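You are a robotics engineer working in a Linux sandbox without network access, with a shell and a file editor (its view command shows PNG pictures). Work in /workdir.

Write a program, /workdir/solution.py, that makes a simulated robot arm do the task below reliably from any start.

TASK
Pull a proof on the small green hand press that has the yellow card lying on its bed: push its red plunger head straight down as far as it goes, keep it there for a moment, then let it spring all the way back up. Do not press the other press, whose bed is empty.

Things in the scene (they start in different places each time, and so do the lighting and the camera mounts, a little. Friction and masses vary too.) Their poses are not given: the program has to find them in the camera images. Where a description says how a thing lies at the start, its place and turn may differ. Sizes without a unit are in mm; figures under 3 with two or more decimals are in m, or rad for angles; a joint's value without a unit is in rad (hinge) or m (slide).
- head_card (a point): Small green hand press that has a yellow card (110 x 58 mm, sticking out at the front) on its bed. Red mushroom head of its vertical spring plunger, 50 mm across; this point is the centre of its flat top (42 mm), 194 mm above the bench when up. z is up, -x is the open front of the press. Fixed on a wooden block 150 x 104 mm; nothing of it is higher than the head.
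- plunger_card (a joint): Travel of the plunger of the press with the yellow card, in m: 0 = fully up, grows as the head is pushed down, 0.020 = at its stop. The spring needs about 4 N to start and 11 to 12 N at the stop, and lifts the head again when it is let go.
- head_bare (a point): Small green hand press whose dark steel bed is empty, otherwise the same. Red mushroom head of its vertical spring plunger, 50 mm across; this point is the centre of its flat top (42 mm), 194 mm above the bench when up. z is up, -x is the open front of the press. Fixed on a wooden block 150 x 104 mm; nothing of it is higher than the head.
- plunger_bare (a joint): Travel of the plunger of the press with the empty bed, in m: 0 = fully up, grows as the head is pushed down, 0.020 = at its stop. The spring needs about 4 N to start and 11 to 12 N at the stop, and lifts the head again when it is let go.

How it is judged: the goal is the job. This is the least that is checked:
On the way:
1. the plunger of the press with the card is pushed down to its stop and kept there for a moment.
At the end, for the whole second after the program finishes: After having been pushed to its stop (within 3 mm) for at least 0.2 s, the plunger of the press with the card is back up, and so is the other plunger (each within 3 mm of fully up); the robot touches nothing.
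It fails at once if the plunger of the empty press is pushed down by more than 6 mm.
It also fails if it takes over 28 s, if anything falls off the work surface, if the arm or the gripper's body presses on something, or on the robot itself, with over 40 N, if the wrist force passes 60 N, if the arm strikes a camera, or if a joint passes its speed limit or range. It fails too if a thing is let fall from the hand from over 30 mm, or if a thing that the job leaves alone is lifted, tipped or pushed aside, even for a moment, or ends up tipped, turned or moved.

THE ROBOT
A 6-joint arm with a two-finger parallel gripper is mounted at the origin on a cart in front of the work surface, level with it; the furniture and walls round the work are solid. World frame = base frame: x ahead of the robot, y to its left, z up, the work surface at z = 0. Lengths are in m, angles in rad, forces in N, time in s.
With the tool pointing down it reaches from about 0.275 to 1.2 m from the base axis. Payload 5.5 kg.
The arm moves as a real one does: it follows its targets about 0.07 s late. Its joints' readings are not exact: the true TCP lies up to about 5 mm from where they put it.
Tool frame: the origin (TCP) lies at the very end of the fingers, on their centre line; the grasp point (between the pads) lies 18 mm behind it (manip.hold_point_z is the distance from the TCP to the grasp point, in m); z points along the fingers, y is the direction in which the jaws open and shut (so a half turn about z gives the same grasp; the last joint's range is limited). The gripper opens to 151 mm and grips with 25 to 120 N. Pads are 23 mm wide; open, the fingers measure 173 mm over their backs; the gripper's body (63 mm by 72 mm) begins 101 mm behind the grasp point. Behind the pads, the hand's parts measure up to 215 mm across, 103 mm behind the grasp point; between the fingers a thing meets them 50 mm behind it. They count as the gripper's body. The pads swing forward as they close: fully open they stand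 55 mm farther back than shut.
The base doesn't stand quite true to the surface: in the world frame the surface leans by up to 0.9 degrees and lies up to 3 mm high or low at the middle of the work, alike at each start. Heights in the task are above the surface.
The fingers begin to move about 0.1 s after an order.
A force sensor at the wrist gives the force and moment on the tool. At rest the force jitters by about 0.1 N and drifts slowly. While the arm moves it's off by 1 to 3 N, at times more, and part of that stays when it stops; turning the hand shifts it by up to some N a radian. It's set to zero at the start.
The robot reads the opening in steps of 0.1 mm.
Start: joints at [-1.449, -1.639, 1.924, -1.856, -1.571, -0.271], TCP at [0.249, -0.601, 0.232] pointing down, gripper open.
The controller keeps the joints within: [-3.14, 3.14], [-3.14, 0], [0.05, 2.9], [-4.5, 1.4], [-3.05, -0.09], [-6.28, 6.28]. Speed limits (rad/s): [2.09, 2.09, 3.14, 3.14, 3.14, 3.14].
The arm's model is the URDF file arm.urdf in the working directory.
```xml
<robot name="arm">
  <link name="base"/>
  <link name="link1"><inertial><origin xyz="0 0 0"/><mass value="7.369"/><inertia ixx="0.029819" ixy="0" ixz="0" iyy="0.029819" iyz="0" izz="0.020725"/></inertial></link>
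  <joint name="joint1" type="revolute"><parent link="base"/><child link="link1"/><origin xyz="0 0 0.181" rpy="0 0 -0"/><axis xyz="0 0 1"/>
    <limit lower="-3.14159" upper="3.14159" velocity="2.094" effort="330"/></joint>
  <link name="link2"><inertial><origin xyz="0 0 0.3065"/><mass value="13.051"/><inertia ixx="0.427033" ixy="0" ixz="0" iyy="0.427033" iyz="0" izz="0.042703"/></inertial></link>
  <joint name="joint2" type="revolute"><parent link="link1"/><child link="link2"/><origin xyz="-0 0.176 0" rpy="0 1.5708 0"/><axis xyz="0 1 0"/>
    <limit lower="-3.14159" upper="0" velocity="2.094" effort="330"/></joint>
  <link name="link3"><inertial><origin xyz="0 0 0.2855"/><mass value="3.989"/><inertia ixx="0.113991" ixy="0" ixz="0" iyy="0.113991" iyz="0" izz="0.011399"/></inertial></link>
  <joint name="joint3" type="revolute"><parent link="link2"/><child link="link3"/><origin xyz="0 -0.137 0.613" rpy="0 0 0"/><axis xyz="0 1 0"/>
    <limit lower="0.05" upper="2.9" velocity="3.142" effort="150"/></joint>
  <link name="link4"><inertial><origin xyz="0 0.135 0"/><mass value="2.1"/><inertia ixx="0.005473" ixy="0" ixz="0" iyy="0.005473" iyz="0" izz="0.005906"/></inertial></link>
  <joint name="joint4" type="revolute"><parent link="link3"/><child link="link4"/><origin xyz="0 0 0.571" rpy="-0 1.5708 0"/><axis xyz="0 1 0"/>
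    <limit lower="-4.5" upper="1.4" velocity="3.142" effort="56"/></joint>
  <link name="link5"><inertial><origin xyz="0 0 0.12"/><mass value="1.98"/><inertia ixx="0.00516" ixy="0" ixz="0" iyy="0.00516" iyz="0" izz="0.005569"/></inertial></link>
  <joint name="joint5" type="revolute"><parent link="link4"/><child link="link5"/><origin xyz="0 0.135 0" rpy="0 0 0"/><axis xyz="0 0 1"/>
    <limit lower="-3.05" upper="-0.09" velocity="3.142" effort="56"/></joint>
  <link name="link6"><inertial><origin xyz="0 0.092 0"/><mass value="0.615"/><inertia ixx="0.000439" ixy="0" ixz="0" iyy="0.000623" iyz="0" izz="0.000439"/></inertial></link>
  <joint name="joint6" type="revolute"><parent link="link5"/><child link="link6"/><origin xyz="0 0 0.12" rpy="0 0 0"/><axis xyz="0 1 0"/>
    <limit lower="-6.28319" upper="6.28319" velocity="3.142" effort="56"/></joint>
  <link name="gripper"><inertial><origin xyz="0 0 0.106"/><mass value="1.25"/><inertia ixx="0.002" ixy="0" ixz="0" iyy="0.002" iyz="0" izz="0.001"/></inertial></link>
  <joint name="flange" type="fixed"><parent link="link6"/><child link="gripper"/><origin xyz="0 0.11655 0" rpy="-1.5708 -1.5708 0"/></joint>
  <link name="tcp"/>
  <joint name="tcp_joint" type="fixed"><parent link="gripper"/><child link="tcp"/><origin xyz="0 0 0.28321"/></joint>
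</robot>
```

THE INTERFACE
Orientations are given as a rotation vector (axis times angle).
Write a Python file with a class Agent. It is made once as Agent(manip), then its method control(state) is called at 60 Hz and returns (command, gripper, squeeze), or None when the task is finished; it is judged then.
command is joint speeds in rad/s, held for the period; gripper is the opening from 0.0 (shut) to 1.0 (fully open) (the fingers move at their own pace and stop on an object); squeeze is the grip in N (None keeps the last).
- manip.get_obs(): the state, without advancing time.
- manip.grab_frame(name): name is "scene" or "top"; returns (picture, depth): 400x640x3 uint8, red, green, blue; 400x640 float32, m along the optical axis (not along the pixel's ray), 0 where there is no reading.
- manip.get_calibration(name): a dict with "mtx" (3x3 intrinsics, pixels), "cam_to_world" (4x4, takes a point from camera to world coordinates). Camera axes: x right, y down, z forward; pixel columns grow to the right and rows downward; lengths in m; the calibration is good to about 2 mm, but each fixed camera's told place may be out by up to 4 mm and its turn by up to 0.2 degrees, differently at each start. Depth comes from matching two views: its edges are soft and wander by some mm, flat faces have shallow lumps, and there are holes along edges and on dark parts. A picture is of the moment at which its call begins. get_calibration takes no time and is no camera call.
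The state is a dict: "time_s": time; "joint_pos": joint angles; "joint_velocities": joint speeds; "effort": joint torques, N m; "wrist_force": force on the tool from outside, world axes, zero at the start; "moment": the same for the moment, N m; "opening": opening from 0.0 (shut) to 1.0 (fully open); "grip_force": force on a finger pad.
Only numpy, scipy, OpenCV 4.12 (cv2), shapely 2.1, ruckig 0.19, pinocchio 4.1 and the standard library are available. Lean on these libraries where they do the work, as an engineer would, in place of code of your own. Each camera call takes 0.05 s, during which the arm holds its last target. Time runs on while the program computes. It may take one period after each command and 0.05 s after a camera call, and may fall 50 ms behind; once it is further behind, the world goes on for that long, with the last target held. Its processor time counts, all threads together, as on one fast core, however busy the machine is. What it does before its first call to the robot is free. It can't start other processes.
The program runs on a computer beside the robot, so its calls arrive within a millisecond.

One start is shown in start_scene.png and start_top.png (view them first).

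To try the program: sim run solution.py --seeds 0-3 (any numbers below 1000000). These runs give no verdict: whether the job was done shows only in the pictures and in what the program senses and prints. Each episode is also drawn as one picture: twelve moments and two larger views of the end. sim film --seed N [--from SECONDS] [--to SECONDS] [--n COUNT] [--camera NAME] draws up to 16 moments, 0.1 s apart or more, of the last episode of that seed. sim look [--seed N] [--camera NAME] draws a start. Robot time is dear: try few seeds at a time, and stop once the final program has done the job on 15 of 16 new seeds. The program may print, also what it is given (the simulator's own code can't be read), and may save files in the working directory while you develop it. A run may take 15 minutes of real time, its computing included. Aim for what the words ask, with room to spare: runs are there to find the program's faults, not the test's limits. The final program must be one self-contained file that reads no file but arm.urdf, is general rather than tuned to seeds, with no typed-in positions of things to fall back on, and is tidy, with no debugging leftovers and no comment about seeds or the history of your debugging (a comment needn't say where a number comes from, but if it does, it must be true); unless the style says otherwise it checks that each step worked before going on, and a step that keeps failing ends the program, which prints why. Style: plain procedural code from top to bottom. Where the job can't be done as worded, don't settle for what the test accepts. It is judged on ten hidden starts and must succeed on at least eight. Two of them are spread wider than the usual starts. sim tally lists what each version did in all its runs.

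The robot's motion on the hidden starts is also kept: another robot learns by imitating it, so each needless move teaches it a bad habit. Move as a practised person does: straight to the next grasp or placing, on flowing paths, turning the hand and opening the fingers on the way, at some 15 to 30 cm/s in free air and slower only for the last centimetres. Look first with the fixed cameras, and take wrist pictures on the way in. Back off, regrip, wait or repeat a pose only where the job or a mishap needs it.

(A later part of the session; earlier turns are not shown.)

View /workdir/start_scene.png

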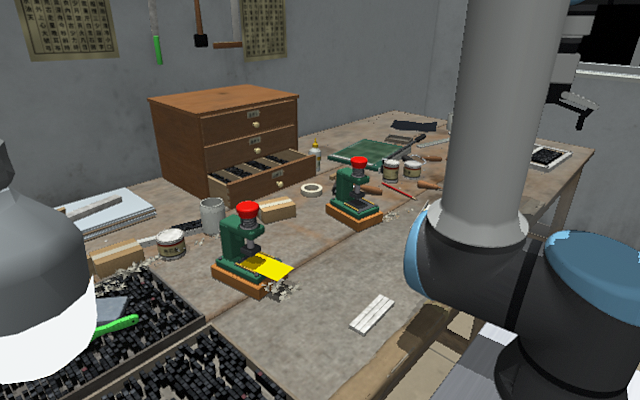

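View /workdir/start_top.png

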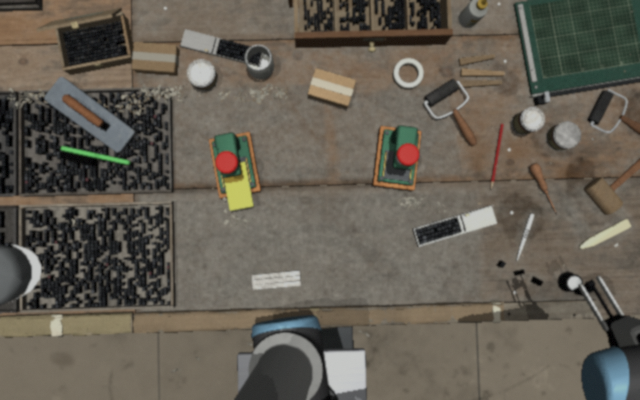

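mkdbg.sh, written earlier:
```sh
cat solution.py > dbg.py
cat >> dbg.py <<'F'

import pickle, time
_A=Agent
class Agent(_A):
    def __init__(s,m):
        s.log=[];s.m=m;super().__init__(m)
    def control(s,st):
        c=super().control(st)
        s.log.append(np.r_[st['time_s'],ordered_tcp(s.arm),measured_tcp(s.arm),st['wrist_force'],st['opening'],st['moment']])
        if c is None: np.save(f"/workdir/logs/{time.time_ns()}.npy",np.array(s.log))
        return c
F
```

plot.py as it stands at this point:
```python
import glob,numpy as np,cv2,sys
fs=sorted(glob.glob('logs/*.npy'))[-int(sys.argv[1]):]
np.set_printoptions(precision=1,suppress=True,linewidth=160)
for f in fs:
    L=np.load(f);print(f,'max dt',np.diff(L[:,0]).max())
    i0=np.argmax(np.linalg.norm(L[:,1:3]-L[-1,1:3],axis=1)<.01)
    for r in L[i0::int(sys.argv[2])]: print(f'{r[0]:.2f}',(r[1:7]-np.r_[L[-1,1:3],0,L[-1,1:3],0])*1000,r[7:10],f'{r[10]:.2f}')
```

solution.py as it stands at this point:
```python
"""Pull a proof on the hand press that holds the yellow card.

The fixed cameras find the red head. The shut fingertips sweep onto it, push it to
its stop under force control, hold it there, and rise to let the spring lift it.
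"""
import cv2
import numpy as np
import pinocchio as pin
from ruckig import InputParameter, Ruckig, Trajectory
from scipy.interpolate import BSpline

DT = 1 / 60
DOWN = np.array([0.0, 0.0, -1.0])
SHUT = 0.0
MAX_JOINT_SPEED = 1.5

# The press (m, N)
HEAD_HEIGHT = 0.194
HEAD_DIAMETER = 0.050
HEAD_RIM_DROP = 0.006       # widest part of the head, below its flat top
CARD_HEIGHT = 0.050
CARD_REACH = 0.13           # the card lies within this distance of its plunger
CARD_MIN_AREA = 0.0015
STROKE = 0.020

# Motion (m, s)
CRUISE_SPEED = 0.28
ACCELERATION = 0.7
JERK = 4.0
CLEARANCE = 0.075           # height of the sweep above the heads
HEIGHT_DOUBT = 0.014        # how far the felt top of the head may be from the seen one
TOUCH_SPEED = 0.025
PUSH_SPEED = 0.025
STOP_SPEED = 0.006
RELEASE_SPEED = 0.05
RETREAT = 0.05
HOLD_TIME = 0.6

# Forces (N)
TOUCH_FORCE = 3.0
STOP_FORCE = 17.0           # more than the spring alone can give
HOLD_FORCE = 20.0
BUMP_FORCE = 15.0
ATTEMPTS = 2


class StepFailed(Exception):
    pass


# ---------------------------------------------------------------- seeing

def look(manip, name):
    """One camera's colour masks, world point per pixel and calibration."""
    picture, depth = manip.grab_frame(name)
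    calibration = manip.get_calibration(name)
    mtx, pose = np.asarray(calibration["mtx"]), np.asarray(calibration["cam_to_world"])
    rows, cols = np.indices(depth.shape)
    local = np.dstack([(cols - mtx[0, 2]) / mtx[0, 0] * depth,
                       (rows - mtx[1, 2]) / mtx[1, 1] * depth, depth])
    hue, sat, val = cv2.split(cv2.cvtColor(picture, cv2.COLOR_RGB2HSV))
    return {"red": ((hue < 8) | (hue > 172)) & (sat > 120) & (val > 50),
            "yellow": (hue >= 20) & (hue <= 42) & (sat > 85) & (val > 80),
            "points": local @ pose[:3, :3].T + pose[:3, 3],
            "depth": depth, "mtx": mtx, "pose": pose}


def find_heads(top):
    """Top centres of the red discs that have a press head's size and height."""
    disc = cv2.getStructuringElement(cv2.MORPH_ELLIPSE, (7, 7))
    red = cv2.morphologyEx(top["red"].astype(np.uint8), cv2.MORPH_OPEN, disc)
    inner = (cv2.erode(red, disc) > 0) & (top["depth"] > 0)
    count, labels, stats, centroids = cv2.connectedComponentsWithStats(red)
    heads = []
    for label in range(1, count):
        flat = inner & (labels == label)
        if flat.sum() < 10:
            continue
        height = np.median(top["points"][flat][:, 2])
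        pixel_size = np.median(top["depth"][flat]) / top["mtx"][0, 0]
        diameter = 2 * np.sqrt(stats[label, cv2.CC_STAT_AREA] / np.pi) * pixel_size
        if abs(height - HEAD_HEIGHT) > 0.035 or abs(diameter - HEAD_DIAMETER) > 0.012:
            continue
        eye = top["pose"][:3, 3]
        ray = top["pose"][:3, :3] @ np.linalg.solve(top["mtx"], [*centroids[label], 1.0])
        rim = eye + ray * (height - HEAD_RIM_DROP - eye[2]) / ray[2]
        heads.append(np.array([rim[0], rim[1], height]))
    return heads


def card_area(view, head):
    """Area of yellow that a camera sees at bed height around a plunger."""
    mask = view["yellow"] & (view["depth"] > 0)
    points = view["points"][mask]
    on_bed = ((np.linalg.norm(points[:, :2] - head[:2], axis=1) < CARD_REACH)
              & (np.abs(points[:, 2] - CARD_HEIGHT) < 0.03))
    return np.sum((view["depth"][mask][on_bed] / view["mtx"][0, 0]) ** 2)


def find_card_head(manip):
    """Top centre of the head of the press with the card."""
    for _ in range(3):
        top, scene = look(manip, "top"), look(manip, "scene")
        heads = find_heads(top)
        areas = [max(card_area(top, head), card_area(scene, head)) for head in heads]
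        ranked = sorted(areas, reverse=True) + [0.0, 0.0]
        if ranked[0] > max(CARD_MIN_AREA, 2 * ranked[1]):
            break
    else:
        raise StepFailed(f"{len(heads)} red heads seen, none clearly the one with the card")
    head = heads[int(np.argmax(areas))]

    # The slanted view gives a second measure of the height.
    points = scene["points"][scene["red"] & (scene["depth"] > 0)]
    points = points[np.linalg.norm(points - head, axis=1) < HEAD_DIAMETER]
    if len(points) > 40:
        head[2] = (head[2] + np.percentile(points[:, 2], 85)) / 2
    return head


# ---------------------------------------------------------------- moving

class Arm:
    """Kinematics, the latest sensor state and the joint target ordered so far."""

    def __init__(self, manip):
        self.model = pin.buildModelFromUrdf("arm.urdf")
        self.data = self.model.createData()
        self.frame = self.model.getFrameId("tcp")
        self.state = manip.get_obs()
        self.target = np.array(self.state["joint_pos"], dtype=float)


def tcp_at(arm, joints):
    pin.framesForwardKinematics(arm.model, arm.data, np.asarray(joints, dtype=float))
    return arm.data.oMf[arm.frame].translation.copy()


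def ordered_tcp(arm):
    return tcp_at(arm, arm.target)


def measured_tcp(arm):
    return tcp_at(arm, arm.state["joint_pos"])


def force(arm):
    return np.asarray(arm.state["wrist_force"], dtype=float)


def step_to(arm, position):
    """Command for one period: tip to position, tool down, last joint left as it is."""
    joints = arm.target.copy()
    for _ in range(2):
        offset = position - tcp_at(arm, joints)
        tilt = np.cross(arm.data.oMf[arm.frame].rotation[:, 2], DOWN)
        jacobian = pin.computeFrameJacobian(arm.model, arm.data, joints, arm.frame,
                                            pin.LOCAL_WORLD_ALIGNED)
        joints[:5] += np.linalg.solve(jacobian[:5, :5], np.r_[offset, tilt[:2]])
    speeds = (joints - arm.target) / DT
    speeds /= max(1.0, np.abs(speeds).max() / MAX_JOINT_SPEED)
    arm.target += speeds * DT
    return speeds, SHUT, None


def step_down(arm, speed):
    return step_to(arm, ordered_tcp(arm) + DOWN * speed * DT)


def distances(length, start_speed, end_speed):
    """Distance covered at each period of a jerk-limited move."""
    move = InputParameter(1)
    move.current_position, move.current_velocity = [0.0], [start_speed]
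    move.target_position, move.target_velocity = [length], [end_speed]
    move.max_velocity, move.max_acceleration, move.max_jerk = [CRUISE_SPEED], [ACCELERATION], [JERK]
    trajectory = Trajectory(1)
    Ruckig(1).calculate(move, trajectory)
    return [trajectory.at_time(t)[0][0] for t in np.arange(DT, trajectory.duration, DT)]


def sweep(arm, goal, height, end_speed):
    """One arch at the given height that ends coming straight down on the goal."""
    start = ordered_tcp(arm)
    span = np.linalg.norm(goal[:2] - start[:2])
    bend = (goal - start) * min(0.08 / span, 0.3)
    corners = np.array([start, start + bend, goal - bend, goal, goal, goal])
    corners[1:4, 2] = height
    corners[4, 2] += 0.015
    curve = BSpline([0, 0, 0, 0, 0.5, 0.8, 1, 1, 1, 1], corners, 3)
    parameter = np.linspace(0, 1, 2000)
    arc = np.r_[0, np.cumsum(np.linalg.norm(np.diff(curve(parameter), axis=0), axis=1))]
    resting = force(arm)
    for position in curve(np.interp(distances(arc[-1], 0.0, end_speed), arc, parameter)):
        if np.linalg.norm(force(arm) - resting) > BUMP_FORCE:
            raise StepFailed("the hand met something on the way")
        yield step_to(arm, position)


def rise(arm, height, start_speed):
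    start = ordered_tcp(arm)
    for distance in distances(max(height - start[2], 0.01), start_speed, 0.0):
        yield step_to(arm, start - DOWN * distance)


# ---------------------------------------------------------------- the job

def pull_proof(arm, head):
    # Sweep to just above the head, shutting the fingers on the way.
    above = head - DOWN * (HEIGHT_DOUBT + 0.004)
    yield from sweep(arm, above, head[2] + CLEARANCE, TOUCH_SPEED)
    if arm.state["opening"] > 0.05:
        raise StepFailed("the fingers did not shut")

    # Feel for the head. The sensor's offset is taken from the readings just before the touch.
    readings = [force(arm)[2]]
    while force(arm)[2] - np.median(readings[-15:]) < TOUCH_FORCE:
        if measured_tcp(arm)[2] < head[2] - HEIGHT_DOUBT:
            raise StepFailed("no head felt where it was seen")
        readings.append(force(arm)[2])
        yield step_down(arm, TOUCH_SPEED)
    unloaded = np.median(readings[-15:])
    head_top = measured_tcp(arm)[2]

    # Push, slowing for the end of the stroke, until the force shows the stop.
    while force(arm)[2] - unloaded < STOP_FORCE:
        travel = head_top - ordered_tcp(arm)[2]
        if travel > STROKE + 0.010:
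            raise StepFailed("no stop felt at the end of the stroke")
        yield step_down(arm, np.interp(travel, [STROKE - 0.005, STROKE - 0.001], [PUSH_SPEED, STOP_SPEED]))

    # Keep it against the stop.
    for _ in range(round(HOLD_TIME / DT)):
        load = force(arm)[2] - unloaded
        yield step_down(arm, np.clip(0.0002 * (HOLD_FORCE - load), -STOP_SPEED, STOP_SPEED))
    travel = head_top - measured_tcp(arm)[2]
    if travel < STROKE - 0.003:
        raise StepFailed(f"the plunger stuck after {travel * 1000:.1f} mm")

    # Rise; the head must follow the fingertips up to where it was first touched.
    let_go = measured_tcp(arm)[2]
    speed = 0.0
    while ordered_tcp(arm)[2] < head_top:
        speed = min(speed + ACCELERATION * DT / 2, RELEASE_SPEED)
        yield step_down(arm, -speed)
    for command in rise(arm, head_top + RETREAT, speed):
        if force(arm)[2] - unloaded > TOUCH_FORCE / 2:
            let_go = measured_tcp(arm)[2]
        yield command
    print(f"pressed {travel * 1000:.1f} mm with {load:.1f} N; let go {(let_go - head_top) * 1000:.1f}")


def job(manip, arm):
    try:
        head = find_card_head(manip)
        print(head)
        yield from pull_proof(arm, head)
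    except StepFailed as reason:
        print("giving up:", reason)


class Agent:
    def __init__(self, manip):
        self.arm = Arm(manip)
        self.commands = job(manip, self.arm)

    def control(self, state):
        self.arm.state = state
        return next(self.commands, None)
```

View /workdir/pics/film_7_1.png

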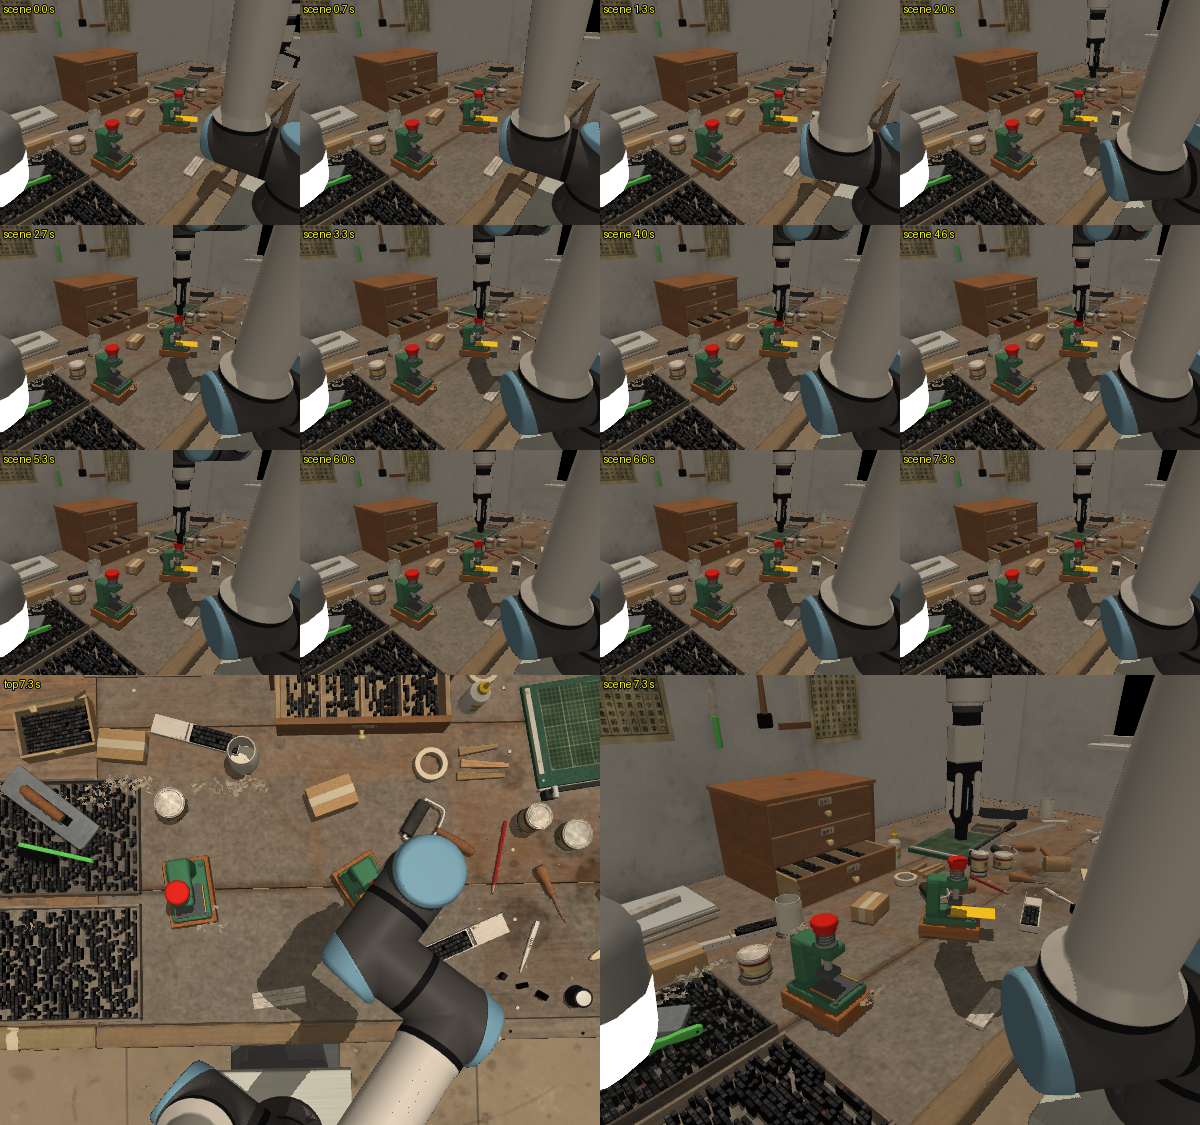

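```bash
cd /workdir; python3 - <<'E'
s=open('solution.py').read()
a=s.index('def rise(arm'); b=s.index('class Agent')
s=s[:a]+'''def rise(arm, height, start_speed):
    start = ordered_tcp(arm)
    for distance in distances(max(height - start[2], 0.01), start_speed, 0.0):
        yield step_to(arm, start - DOWN * distance)


# ---------------------------------------------------------------- the job

def pull_proof(arm, head):
    # Sweep to just above the head, shutting the fingers on the way.
    yield from sweep(arm, head - DOWN * HEIGHT_DOUBT, head[2] + CLEARANCE, PUSH_SPEED)
    if arm.state["opening"] > 0.05:
        raise StepFailed("the fingers did not shut")

    # Push down until the force shows the stop. Until the head is felt, the readings give
    # the sensor's offset; from there on, the travel tells when to slow for the stop.
    free_readings = [force(arm)]
    while True:
        unloaded = np.median(free_readings, axis=0)
        load = force(arm) - unloaded
        if load[2] > STOP_FORCE:
            break
        if load[2] < TOUCH_FORCE:
            free_readings.append(force(arm))
            head_top = measured_tcp(arm)[2]
            if head_top < head[2] - HEIGHT_DOUBT:
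                raise StepFailed("no head felt where it was seen")
        travel = head_top - ordered_tcp(arm)[2]
        if travel > STROKE + HEIGHT_DOUBT:
            raise StepFailed("no stop felt at the end of the stroke")
        speed = np.interp(travel, [STROKE - 0.006, STROKE - 0.001], [PUSH_SPEED, STOP_SPEED])
        yield step_down(arm, speed, load)

    # Keep it against the stop.
    for _ in range(round(HOLD_TIME / DT)):
        load = force(arm) - unloaded
        speed = np.clip(FORCE_GAIN * (HOLD_FORCE - load[2]), -STOP_SPEED, STOP_SPEED)
        yield step_down(arm, speed, load)
    travel, held = head_top - measured_tcp(arm)[2], load[2]
    if travel < STROKE - 0.003:
        raise StepFailed(f"the plunger stuck after {travel * 1000:.1f} mm")

    # Let it up. A head that follows all the way still pushes just below where it was first felt.
    speed, heights, pushes = 0.0, [], []
    while measured_tcp(arm)[2] < head_top + 0.006:
        load = force(arm) - unloaded
        heights.append(measured_tcp(arm)[2] - head_top)
        pushes.append(load[2])
        speed = min(speed + ACCELERATION * DT / 2, RELEASE_SPEED)
        yield step_down(arm, -speed, load)
    heights, pushes = np.array(heights), np.array(pushes)
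    spring = pushes[np.abs(heights + 0.002) < 0.001].mean() - pushes[heights > 0.003].mean()
    yield from rise(arm, head_top + RETREAT, speed)
    if spring < SPRING_BACK_FORCE:
        raise StepFailed("the head did not spring all the way back up")
    print(f"proof pulled: {travel * 1000:.1f} mm down, held with {held:.1f} N, head back up")


def job(manip, arm):
    parked = ordered_tcp(arm)
    safe_height = HEAD_HEIGHT + CLEARANCE
    for attempt in range(1, ATTEMPTS + 1):
        try:
            # After a mishap, the arm first gets out of the cameras' way.
            if np.linalg.norm((ordered_tcp(arm) - parked)[:2]) > 0.05:
                yield from sweep(arm, parked, safe_height, 0.0)
            head = find_card_head(manip)
            yield from pull_proof(arm, head)
            return
        except StepFailed as reason:
            print(f"attempt {attempt} failed: {reason}")
            if np.linalg.norm(ordered_tcp(arm) - parked) > 0.05:
                yield from rise(arm, safe_height, 0.0)
    print("giving up: the proof was not pulled")


'''+s[b:]
s=s.replace('''def step_down(arm, speed):
    return step_to(arm, ordered_tcp(arm) + DOWN * speed * DT)
''','''def step_down(arm, speed, load):
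    """Move down at the given speed, giving way sideways so that the push stays vertical."""
    velocity = np.r_[FORCE_GAIN * load[:2], -speed]
    return step_to(arm, ordered_tcp(arm) + velocity * DT)
''')
s=s.replace('''HEIGHT_DOUBT = 0.014 ''','''HEIGHT_DOUBT = 0.018 ''').replace('TOUCH_SPEED = 0.025\nPUSH_SPEED = 0.025','PUSH_SPEED = 0.03')
s=s.replace('TOUCH_FORCE = 3.0','TOUCH_FORCE = 2.5').replace('BUMP_FORCE = 15.0\n','SPRING_BACK_FORCE = 1.2\nBUMP_FORCE = 15.0\nFORCE_GAIN = 0.00015        # m/s per N of force error\n\n')
s=s.replace('# Forces (N)','# Forces (N)')
open('solution.py','w').write(s)
E
cat > summ.py <<'E'
import glob,numpy as np,sys
np.set_printoptions(precision=1,suppress=True,linewidth=160)
for f in sorted(glob.glob('logs/*.npy'))[-int(sys.argv[1]):]:
    L=np.load(f);t=L[:,0];z=L[:,6];F=L[:,7:10];ib=z.argmin();zb=z[ib]
    near=np.linalg.norm(L[:,4:6]-L[ib,4:6],axis=1)<.003
    base=np.median(F[near&(z>zb+.022)&(z<zb+.03)&(t<t[ib])],0);G=F-base
    held=(z<zb+.0005).sum()/60;up=t>t[ib]
    sp=G[up&(abs(z-zb-.018)<.001),2].mean()-G[up&(abs(z-zb-.0245)<.0015),2].mean()
    v=np.linalg.norm(np.diff(L[:,4:7],axis=0),axis=1)/np.diff(t)
    print(f'xy {L[ib,4]:.3f} {L[ib,5]:.3f} top {zb*1e3+20:.1f} at-stop {held:.2f}s peakFz {G[:,2].max():.1f} holdF',G[z<zb+.0002].mean(0),f'spring {sp:.1f} sweepF {np.linalg.norm(F[~near],axis=1).max():.1f} vmax {v.max():.2f} T {t[-1]:.1f} maxdt {np.diff(t[1:]).max():.3f}')
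E
sh mkdbg.sh; sed -i 's/^            yield from pull_proof(arm, head)/            print(head)\n&/' dbg.py; sim run dbg.py --seeds 2-5; python3 summ.py 4; python3 plot.py 1 3
```

```text
seed 2: ran (8.53 s)
  peaks (forces smoothed over 0.04 s; joint_speed as a share of its limit): {'wrist_N': 21.49, 'joint_speed': 0.29}
  printed:
    [0.56687782 0.08331087 0.1944624 ]
    proof pulled: 20.5 mm down, held with 17.7 N, head back up
seed 3: ran (7.52 s)
  peaks (forces smoothed over 0.04 s; joint_speed as a share of its limit): {'wrist_N': 20.81, 'joint_speed': 0.23}
  printed:
    [ 0.59068802 -0.25078318  0.18930933]
    proof pulled: 20.8 mm down, held with 17.6 N, head back up
seed 4: ran (8.83 s)
  peaks (forces smoothed over 0.04 s; joint_speed as a share of its limit): {'wrist_N': 22.16, 'joint_speed': 0.31}
  printed:
    [0.56266532 0.20302832 0.19111717]
    proof pulled: 20.7 mm down, held with 17.9 N, head back up
seed 5: ran (7.52 s)
  peaks (forces smoothed over 0.04 s; joint_speed as a share of its limit): {'wrist_N': 22.92, 'joint_speed': 0.27}
  printed:
    [ 0.49631989 -0.15751936  0.18903007]
    proof pulled: 20.5 mm down, held with 18.0 N, head back up
seed 2 drawn, picture: /workdir/pics/film_11_2.png
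seed 3 drawn, picture: /workdir/pics/film_11_3.png
seed 4 drawn, picture: /workdir/pics/film_11_4.png
seed 5 drawn, picture: /workdir/pics/film_11_5.png
4 run
xy 0.496 -0.157 top 191.7 at-stop 0.82s peakFz 22.7 holdF [-4.4  3.6 18.8] spring 3.4 sweepF 3.6 vmax 0.29 T 6.2 maxdt 0.017
xy 0.591 -0.251 top 191.4 at-stop 0.82s peakFz 20.7 holdF [-4.1  3.5 17.8] spring 3.8 sweepF 3.7 vmax 0.28 T 6.2 maxdt 0.017
xy 0.567 0.083 top 193.2 at-stop 0.82s peakFz 21.1 holdF [-5.4  1.  17.9] spring 3.9 sweepF 4.9 vmax 0.29 T 7.2 maxdt 0.017
xy 0.563 0.203 top 193.6 at-stop 0.82s peakFz 21.9 holdF [-5.4  0.1 18.1] spring 3.4 sweepF 5.4 vmax 0.28 T 7.5 maxdt 0.017
logs/1799214802127611270.npy max dt 0.1167
3.45 [ -1.9  -7.1 252.7  -8.6 -25.1 262.1] [3.  0.3 1.9] -0.00
3.50 [ -0.1  -2.7 242.6  -4.  -14.  257.7] [2.3 3.1 3. ] -0.00
3.55 [  0.5  -1.  233.3  -0.9  -6.4 249.8] [2.6 2.8 1.5] -0.00
3.60 [  0.8  -0.3 225.5   0.2  -2.4 240. ] [ 2.7  2.8 -0.1] -0.00
3.65 [  0.8  -0.1 219.5   0.6  -0.8 231. ] [ 1.1  1.5 -2.5] -0.00
3.70 [  0.9  -0.1 215.2   0.6  -0.2 223.7] [ 0.9  0.3 -1.1] -0.00
3.75 [  0.9  -0.1 212.4   0.7  -0.1 218.1] [ 1.2  0.3 -0.9] -0.00
3.80 [  0.9  -0.1 210.4   0.6  -0.  214.2] [ 1.  -0.  -0.8] 0.00
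3.85 [  0.9  -0.1 208.9   0.6  -0.  211.6] [ 1.   0.2 -0.3] -0.00
3.90 [  0.9  -0.1 207.4   0.7  -0.1 209.7] [ 0.9  0.2 -0.8] 0.00
3.95 [  0.9  -0.1 205.9   0.8  -0.1 208.3] [ 0.7  0.1 -0. ] -0.00
4.00 [  0.9  -0.1 204.4   0.9  -0.1 206.8] [ 1.1 -0.3 -0.2] 0.00
4.05 [  0.9  -0.1 202.9   0.9  -0.1 205.4] [ 1.1  0.1 -0.4] 0.00
4.10 [  0.9  -0.1 201.4   0.9  -0.1 203.8] [ 1.  -0.2 -0.2] 0.00
4.15 [  0.9  -0.1 199.9   0.9  -0.1 202.4] [ 0.8 -0.4  0.2] -0.00
4.20 [  0.9  -0.1 198.4   0.9  -0.1 200.9] [ 1.3 -0.3  0. ] -0.00
4.25 [  0.9  -0.1 196.9   0.9  -0.1 199.4] [ 1.3 -0.2 -0.2] -0.00
4.30 [  0.9  -0.1 195.4   0.9  -0.1 197.9] [ 1.3 -0.4 -0.6] 0.00
4.35 [  0.9  -0.1 193.9   0.9  -0.1 196.3] [ 1.1 -0.3 -0.2] -0.00
4.40 [  0.9  -0.1 192.4   0.9  -0.1 194.9] [1.  0.  0.1] 0.00
4.45 [  0.9  -0.1 190.9   0.9  -0.1 193.5] [-0.4 -0.1  3.9] 0.00
4.50 [  0.9  -0.1 189.4   1.   -0.1 192.1] [-0.8  0.   4. ] 0.00
4.55 [  0.8  -0.1 187.9   1.   -0.1 190.6] [-1.1  0.3  4.3] 0.00
4.60 [  0.8  -0.1 186.4   1.   -0.1 189.2] [-1.4  0.2  4.9] 0.00
4.65 [  0.8  -0.1 184.9   1.   -0.  187.7] [-1.1  0.1  5.6] 0.00
4.70 [  0.8  -0.1 183.4   1.   -0.  186.3] [-1.4 -0.1  6.2] 0.00
4.75 [  0.8  -0.1 181.9   1.   -0.  184.8] [-1.4 -0.   7.1] 0.00
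4.80 [  0.8  -0.1 180.4   1.   -0.  183.4] [-1.7 -0.4  7.6] 0.00
4.85 [  0.7  -0.1 179.    1.   -0.  181.9] [-1.7  0.2  8.3] 0.00
4.90 [  0.7  -0.1 177.9   1.   -0.  180.4] [-1.3  0.3  7.9] 0.00
4.95 [  0.7  -0.1 177.1   1.1  -0.  179.2] [-2.   0.5  8.4] 0.00
5.00 [  0.7  -0.1 176.4   1.1   0.  178.3] [-1.8  0.5  8.6] 0.00
5.05 [  0.6  -0.1 175.9   1.   -0.  177.5] [-1.8  0.5  8.7] 0.00
5.10 [  0.6  -0.  175.5   1.    0.  176.9] [-1.9  0.7  9. ] 0.00
5.15 [  0.6  -0.  175.2   1.    0.1 176.5] [-2.1  0.8  9.2] 0.00
5.20 [  0.6  -0.  174.9   1.1  -0.  176.1] [-1.9  0.3  9.4] 0.00
5.25 [  0.6  -0.  174.6   1.    0.1 175.8] [-1.8  0.3  9.5] 0.00
5.30 [  0.5  -0.  174.3   1.1   0.  175.6] [-1.8  0.2  9.9] 0.00
5.35 [  0.5  -0.  174.    1.    0.  175.2] [-1.8  0.   9.9] 0.00
5.40 [  0.5  -0.  173.7   1.    0.1 175. ] [-1.7  0.4 10. ] 0.00
5.45 [  0.5  -0.  173.4   1.    0.  174.6] [-1.7  0.4  9.8] 0.00
5.50 [  0.5  -0.  173.1   1.    0.  174.4] [-1.4  0.2 10.4] 0.00
5.55 [  0.4  -0.  172.8   1.    0.  174.1] [-1.5  0.2 10.4] 0.00
5.60 [  0.4  -0.  172.5   1.    0.  173.8] [-1.3  0.5 10.5] 0.00
5.65 [  0.4  -0.  172.3   1.1   0.1 173.8] [-5.3 -0.2 18.4] 0.00
5.70 [  0.3  -0.  172.3   1.1   0.1 173.7] [-7.3 -0.5 21.8] 0.00
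5.75 [  0.3  -0.  172.3   1.1   0.  173.7] [-6.8 -0.4 20.6] 0.00
5.80 [  0.2  -0.  172.3   1.1   0.  173.7] [-5.9 -0.4 19.5] 0.00
5.85 [  0.2  -0.  172.3   1.1   0.  173.7] [-5.3 -0.2 19. ] 0.00
5.90 [  0.1  -0.  172.3   1.    0.1 173.7] [-4.6 -0.3 18.5] 0.00
5.95 [  0.1  -0.  172.3   1.1   0.  173.7] [-4.3 -0.1 18.1] 0.00
6.00 [  0.   -0.  172.3   1.1   0.  173.7] [-3.8 -0.1 17.9] 0.00
6.05 [ -0.   -0.  172.3   1.    0.  173.7] [-3.5 -0.  17.8] 0.00
6.10 [ -0.   -0.  172.3   1.    0.  173.7] [-3.3  0.1 17.7] 0.00
6.15 [ -0.1  -0.  172.2   1.    0.  173.7] [-3.   0.1 17.6] 0.00
6.20 [ -0.1  -0.  172.2   1.    0.1 173.7] [-2.8  0.  17.7] 0.00
6.25 [ -0.1  -0.  172.3   1.    0.  173.7] [-2.7 -0.2 17.6] 0.00
6.30 [ -0.2  -0.  173.2   1.    0.1 173.7] [-1.8  0.  16. ] 0.00
6.35 [ -0.2  -0.  174.9   0.8   0.  174. ] [2.3 0.3 8.7] 0.00
6.40 [ -0.1  -0.  177.4   0.8   0.  174.9] [3.2 0.1 8.7] 0.00
6.45 [ -0.1  -0.  179.9   0.8   0.  176.8] [3.1 0.4 7.7] 0.00
6.50 [ -0.1  -0.  182.4   0.8   0.  179.2] [2.8 0.5 7.4] 0.00
6.55 [ -0.1  -0.  184.9   0.8   0.  181.6] [3.2 0.2 6.9] 0.00
6.60 [ -0.1  -0.  187.4   0.7  -0.  184. ] [3.2 0.3 6.1] 0.00
6.65 [ -0.1  -0.  189.9   0.7   0.  186.5] [ 3.5 -0.3  5.1] -0.00
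6.70 [ -0.   -0.  192.4   0.7  -0.  188.9] [ 4.  -0.4  3.8] -0.00
6.75 [ -0.   -0.  194.9   0.7  -0.  191.4] [3.9 0.1 3.5] -0.00
6.80 [ -0.   -0.  197.4   0.6  -0.  193.8] [3.5 0.3 2.3] -0.00
6.85 [ -0.   -0.  199.9   0.3  -0.  196. ] [ 1.1  0.1 -0.4] -0.00
6.90 [ -0.   -0.  202.4   0.1  -0.  198.3] [ 1.7  0.1 -0.2] -0.00
6.95 [  0.    0.  204.9   0.   -0.  200.7] [1.4 0.2 0.4] 0.00
7.00 [  0.    0.  207.6   0.   -0.  203.2] [ 1.4 -0.3 -0.1] 0.00
7.05 [  0.    0.  210.9   0.    0.  205.8] [ 1.1  0.1 -0. ] 0.00
7.10 [  0.    0.  215.4  -0.   -0.  208.7] [ 0.9 -0.2 -0.6] 0.00
7.15 [  0.    0.  220.7  -0.1  -0.1 212.4] [ 1.3 -0.6 -0.9] 0.00
7.20 [  0.    0.  226.4  -0.1  -0.1 217.1] [ 1.  -0.2 -0.9] -0.00
7.25 [  0.    0.  232.   -0.1  -0.  222.4] [ 1.1  0.1 -0.4] 0.00
7.30 [  0.    0.  236.9  -0.    0.  228.1] [ 2.1 -0.2  0.5] -0.00
7.35 [  0.    0.  240.7   0.   -0.  233.5] [ 1.4 -0.   0.5] 0.00
7.40 [  0.    0.  243.1   0.2   0.  238.2] [ 1.  -0.1  0.9] 0.00
7.45 [  0.    0.  244.1   0.2   0.  241.6] [ 0.8 -0.1  0.8] -0.00
7.50 [  0.    0.  244.4   0.3  -0.  243.5] [ 0.7 -0.1  0.7] 0.00
```

```bash
cd /workdir; sed -i 's/print("giving up: the proof was not pulled")/print(f"giving up after {ATTEMPTS} attempts")/' solution.py
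cp solution.py fault.py; cat >> fault.py <<'E'

_f=find_card_head; _n=[0]
def find_card_head(m):
    h=_f(m); _n[0]+=1; print(h)
    if _n[0]==1: h[2]+=0.04
    return h
E
sim run fault.py --seeds 6; sed -n 1,50p solution.py
```

```bash
cd /workdir; sim film --seed 4 --from 4.2 --to 7.4 --n 4 --camera scene
```

```text
seed 6: ran (16.77 s)
  peaks (forces smoothed over 0.04 s; joint_speed as a share of its limit): {'wrist_N': 22.31, 'joint_speed': 0.34}
  printed:
    [0.44295827 0.06266089 0.19415585]
    attempt 1 failed: no head felt where it was seen
    [0.44297492 0.06252696 0.19422043]
    proof pulled: 20.7 mm down, held with 17.9 N, head back up
seed 6 drawn, picture: /workdir/pics/film_12_6.png
1 run
"""Pull a proof on the hand press that holds the yellow card.

The fixed cameras find the red head. The shut fingertips sweep onto it, push it to
its stop under force control, hold it there, and rise to let the spring lift it.
"""
import cv2
import numpy as np
import pinocchio as pin
from ruckig import InputParameter, Ruckig, Trajectory
from scipy.interpolate import BSpline

DT = 1 / 60
DOWN = np.array([0.0, 0.0, -1.0])
SHUT = 0.0
MAX_JOINT_SPEED = 1.5

# The press (m, N)
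HEAD_HEIGHT = 0.194
HEAD_DIAMETER = 0.050
HEAD_RIM_DROP = 0.006       # widest part of the head, below its flat top
CARD_HEIGHT = 0.050
CARD_REACH = 0.13           # the card lies within this distance of its plunger
CARD_MIN_AREA = 0.0015
STROKE = 0.020

# Motion (m, s)
CRUISE_SPEED = 0.28
ACCELERATION = 0.7
JERK = 4.0
CLEARANCE = 0.075           # height of the sweep above the heads
HEIGHT_DOUBT = 0.018        # how far the felt top of the head may be from the seen one
PUSH_SPEED = 0.03
STOP_SPEED = 0.006
RELEASE_SPEED = 0.05
RETREAT = 0.05
HOLD_TIME = 0.6

# Forces (N)
TOUCH_FORCE = 2.5
STOP_FORCE = 17.0           # more than the spring alone can give
HOLD_FORCE = 20.0
SPRING_BACK_FORCE = 1.2
BUMP_FORCE = 15.0
FORCE_GAIN = 0.00015        # m/s per N of force error

ATTEMPTS = 2


class StepFailed(Exception):
    pass
```

```text
picture: /workdir/pics/part_0_4.png
```

View /workdir/pics/part_0_4.png

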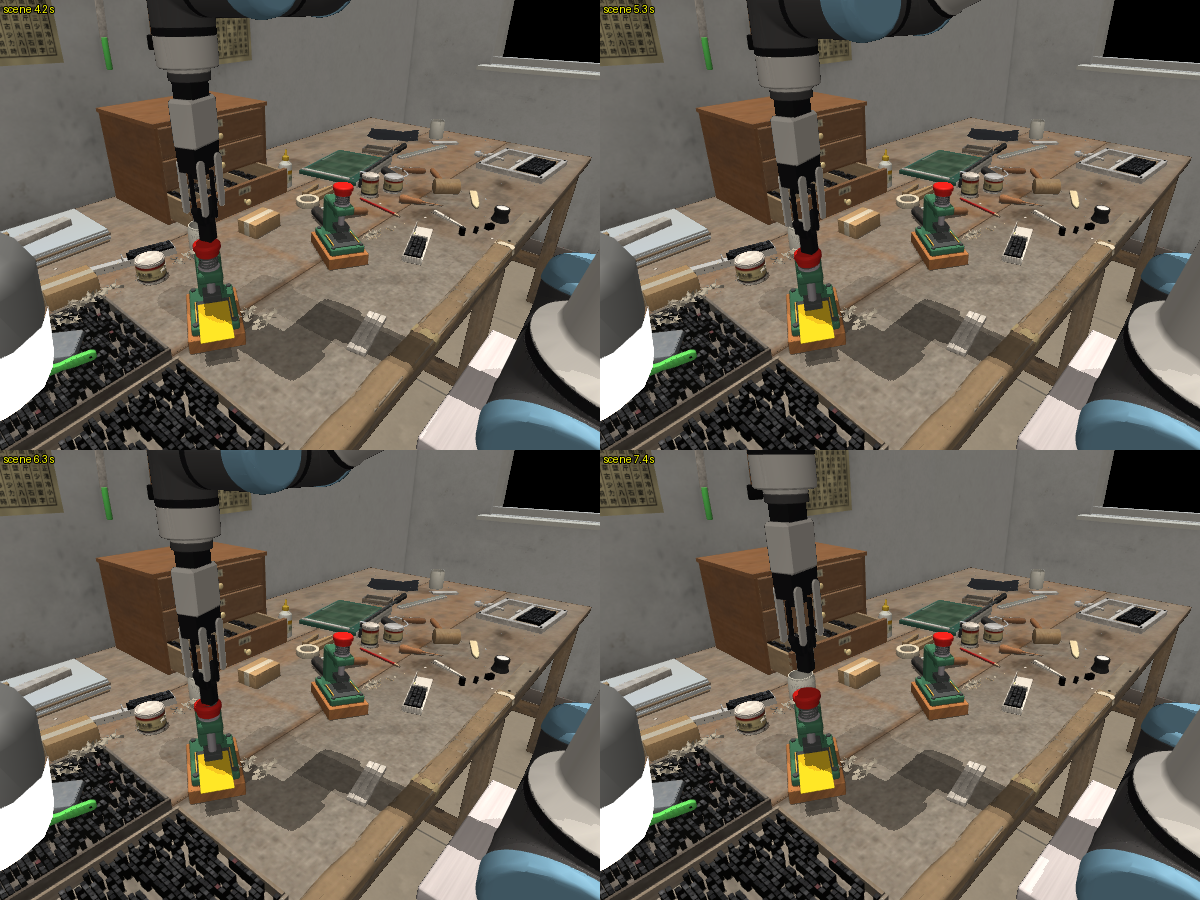

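```bash
cd /workdir; sed -i 's/# widest part of the head, below its flat top/# about how far the rim lies below the flat top/' solution.py; sim run solution.py --seeds 100-115 | tee final.txt | grep -v -e drawn -e printed:; python3 - <<'E'
import re,cv2,numpy as np
fs=re.findall(r'picture: (\S+)',open('final.txt').read());print(len(fs))
ims=[cv2.imread(f) for f in fs]
t=[cv2.resize(i[675:1075,700:1130],(387,360)) for i in ims]
while len(t)%4: t.append(t[0]*0)
cv2.imwrite('m.png',np.vstack([np.hstack(t[i:i+4]) for i in range(0,len(t),4)]))
E
```

View /workdir/m.png

```text
seed 100: ran (8.75 s)
  peaks (forces smoothed over 0.04 s; joint_speed as a share of its limit): {'wrist_N': 22.28, 'joint_speed': 0.29}
    proof pulled: 20.6 mm down, held with 17.8 N, head back up
seed 101: ran (7.35 s)
  peaks (forces smoothed over 0.04 s; joint_speed as a share of its limit): {'wrist_N': 22.27, 'joint_speed': 0.28}
    proof pulled: 20.3 mm down, held with 17.8 N, head back up
seed 102: ran (8.48 s)
  peaks (forces smoothed over 0.04 s; joint_speed as a share of its limit): {'wrist_N': 22.75, 'joint_speed': 0.34}
    proof pulled: 20.5 mm down, held with 17.8 N, head back up
seed 103: ran (7.22 s)
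  peaks (forces smoothed over 0.04 s; joint_speed as a share of its limit): {'wrist_N': 21.68, 'joint_speed': 0.24}
    proof pulled: 20.6 mm down, held with 17.6 N, head back up
seed 104: ran (8.52 s)
  peaks (forces smoothed over 0.04 s; joint_speed as a share of its limit): {'wrist_N': 21.65, 'joint_speed': 0.31}
    proof pulled: 20.5 mm down, held with 17.9 N, head back up
seed 105: ran (8.62 s, 0.05 s of it while the program computed)
  peaks (forces smoothed over 0.04 s; joint_speed as a share of its limit): {'wrist_N': 21.42, 'joint_speed': 0.31}
    proof pulled: 20.5 mm down, held with 17.6 N, head back up
seed 106: ran (8.08 s)
  peaks (forces smoothed over 0.04 s; joint_speed as a share of its limit): {'wrist_N': 20.73, 'joint_speed': 0.24}
    proof pulled: 20.7 mm down, held with 17.4 N, head back up
seed 107: ran (8.67 s)
  peaks (forces smoothed over 0.04 s; joint_speed as a share of its limit): {'wrist_N': 22.22, 'joint_speed': 0.33}
    proof pulled: 20.5 mm down, held with 17.6 N, head back up
seed 108: ran (8.67 s)
  peaks (forces smoothed over 0.04 s; joint_speed as a share of its limit): {'wrist_N': 21.06, 'joint_speed': 0.26}
    proof pulled: 20.8 mm down, held with 17.7 N, head back up
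seed 109: ran (7.4 s)
  peaks (forces smoothed over 0.04 s; joint_speed as a share of its limit): {'wrist_N': 22.49, 'joint_speed': 0.27}
    proof pulled: 20.4 mm down, held with 17.7 N, head back up
seed 110: ran (7.47 s)
  peaks (forces smoothed over 0.04 s; joint_speed as a share of its limit): {'wrist_N': 21.08, 'joint_speed': 0.25}
    proof pulled: 20.5 mm down, held with 17.3 N, head back up
seed 111: ran (8.27 s)
  peaks (forces smoothed over 0.04 s; joint_speed as a share of its limit): {'wrist_N': 20.82, 'joint_speed': 0.27}
    proof pulled: 20.5 mm down, held with 17.9 N, head back up
seed 112: ran (8.72 s)
  peaks (forces smoothed over 0.04 s; joint_speed as a share of its limit): {'wrist_N': 22.07, 'joint_speed': 0.31}
    proof pulled: 20.4 mm down, held with 17.8 N, head back up
seed 113: ran (8.4 s)
  peaks (forces smoothed over 0.04 s; joint_speed as a share of its limit): {'wrist_N': 22.31, 'joint_speed': 0.39}
    proof pulled: 20.5 mm down, held with 17.8 N, head back up
seed 114: ran (7.5 s)
  peaks (forces smoothed over 0.04 s; joint_speed as a share of its limit): {'wrist_N': 22.76, 'joint_speed': 0.29}
    proof pulled: 20.5 mm down, held with 18.0 N, head back up
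seed 115: ran (7.78 s)
  peaks (forces smoothed over 0.04 s; joint_speed as a share of its limit): {'wrist_N': 22.1, 'joint_speed': 0.25}
    proof pulled: 20.5 mm down, held with 17.6 N, head back up
16 run
16
```

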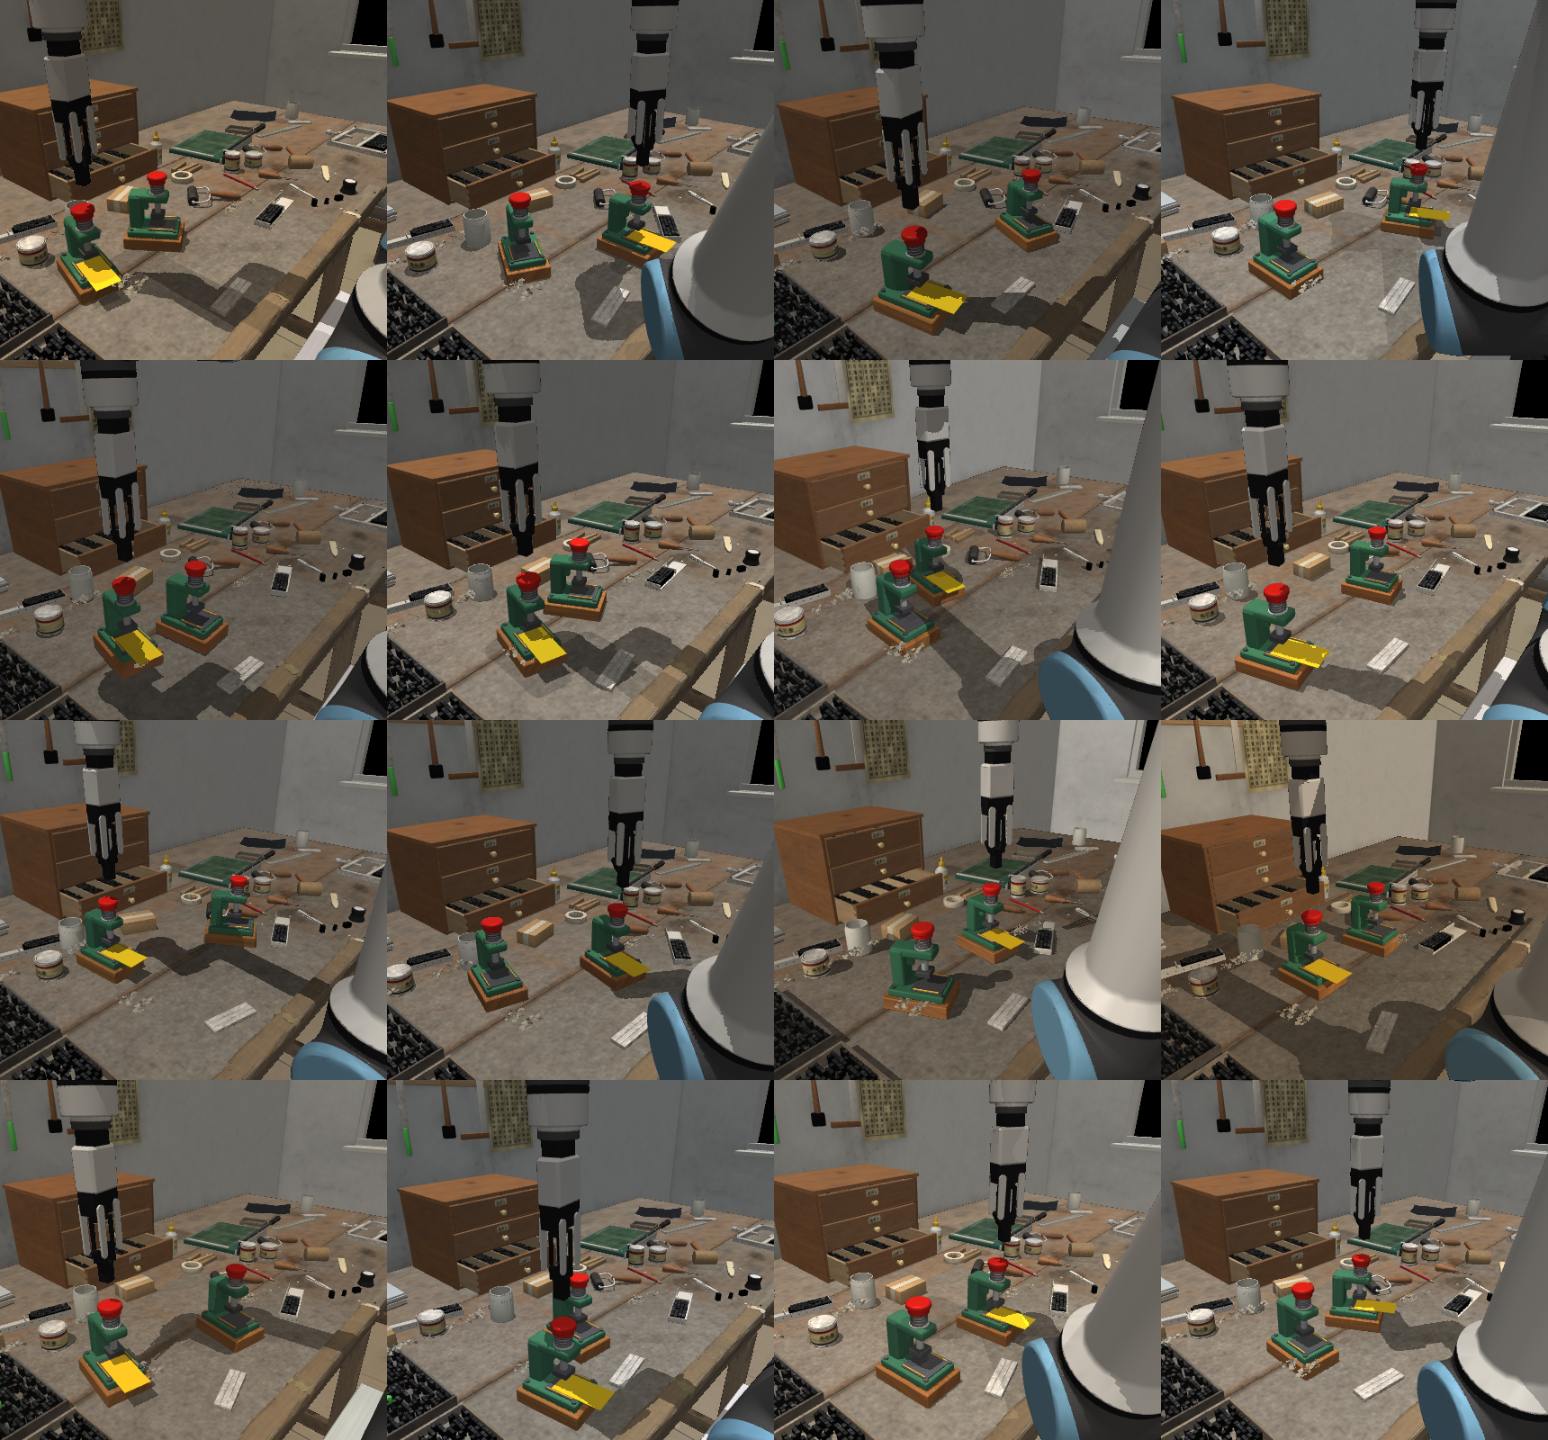

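```bash
cd /workdir; for s in 104 105 106 111 113 $(seq 200 229); do sim look --seed $s --camera top | awk '{print $2}' | xargs -I{} cp {} data/top_$s.png; done; python3 - <<'E'
import glob,cv2,numpy as np
for f in sorted(glob.glob('data/top_*.png')):
    h=cv2.cvtColor(cv2.imread(f),cv2.COLOR_BGR2HSV);H,S,V=cv2.split(h)
    r=cv2.morphologyEx((((H<8)|(H>172))&(S>120)&(V>50)).astype('u1'),cv2.MORPH_OPEN,cv2.getStructuringElement(2,(7,7)))
    n,L,St,C=cv2.connectedComponentsWithStats(r);C=[(c-[316,196])*1.27/585 for c,s in zip(C[1:],St[1:]) if s[4]>250]
    y=(np.argwhere((H>=20)&(H<=42)&(S>85)&(V>80))[:,::-1]-[316,196])*1.41/585
    print(f,len(C),round(np.linalg.norm(C[0]-C[1]),3),sorted(int((np.linalg.norm(y-c,axis=1)<.13).sum()) for c in C))
E
sim tally
```

```text
data/top_104.png 2 0.172 [83, 1031]
data/top_105.png 2 0.209 [62, 945]
data/top_106.png 2 0.213 [57, 1046]
data/top_111.png 2 0.26 [104, 1053]
data/top_113.png 2 0.208 [51, 896]
data/top_200.png 2 0.25 [64, 966]
data/top_201.png 2 0.236 [45, 925]
data/top_202.png 2 0.264 [39, 1012]
data/top_203.png 2 0.162 [67, 1103]
data/top_204.png 2 0.347 [100, 1032]
data/top_205.png 2 0.249 [79, 988]
data/top_206.png 2 0.427 [29, 1030]
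data/top_207.png 2 0.201 [42, 973]
data/top_208.png 2 0.249 [68, 1026]
data/top_209.png 2 0.4 [49, 1060]
data/top_210.png 2 0.376 [98, 997]
data/top_211.png 2 0.223 [47, 931]
data/top_212.png 2 0.251 [76, 941]
data/top_213.png 2 0.165 [58, 1012]
data/top_214.png 2 0.276 [62, 1022]
data/top_215.png 2 0.405 [71, 1047]
data/top_216.png 2 0.284 [62, 1033]
data/top_217.png 2 0.19 [113, 1003]
data/top_218.png 2 0.277 [82, 1019]
data/top_219.png 2 0.207 [49, 972]
data/top_220.png 2 0.394 [43, 1020]
data/top_221.png 2 0.333 [56, 1028]
data/top_222.png 2 0.33 [30, 990]
data/top_223.png 2 0.423 [52, 1045]
data/top_224.png 2 0.179 [99, 1109]
data/top_225.png 2 0.367 [113, 984]
data/top_226.png 2 0.325 [71, 1067]
data/top_227.png 2 0.214 [58, 1004]
data/top_228.png 2 0.34 [58, 1061]
data/top_229.png 2 0.271 [119, 1055]
version 1, cap.py: 6 runs, on seeds 0-5; peak wrist force 0 N, highest fall 0 mm, largest shift of a thing to be left alone 0 mm
version 2, dbg.py: 1 runs, on seeds 1; peak wrist force 24 N, highest fall 0 mm, largest shift of a thing to be left alone 0 mm
version 3, dbg.py: 4 runs, on seeds 2-5; peak wrist force 23 N, highest fall 0 mm, largest shift of a thing to be left alone 0 mm
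version 4, fault.py: 1 runs, on seeds 6; peak wrist force 22 N, highest fall 0 mm, largest shift of a thing to be left alone 0 mm
version 5, solution.py as it stands: 16 runs, on seeds 100-115; peak wrist force 23 N, highest fall 0 mm, largest shift of a thing to be left alone 0 mm
```

```bash
cd /workdir; rm -rf cap.py an.py an2.py dbg.py fault.py mkdbg.sh plot.py summ.py m.png final.txt data logs; ls
```

```text
arm.urdf
pics
solution.py
start_scene.png
start_top.png
```

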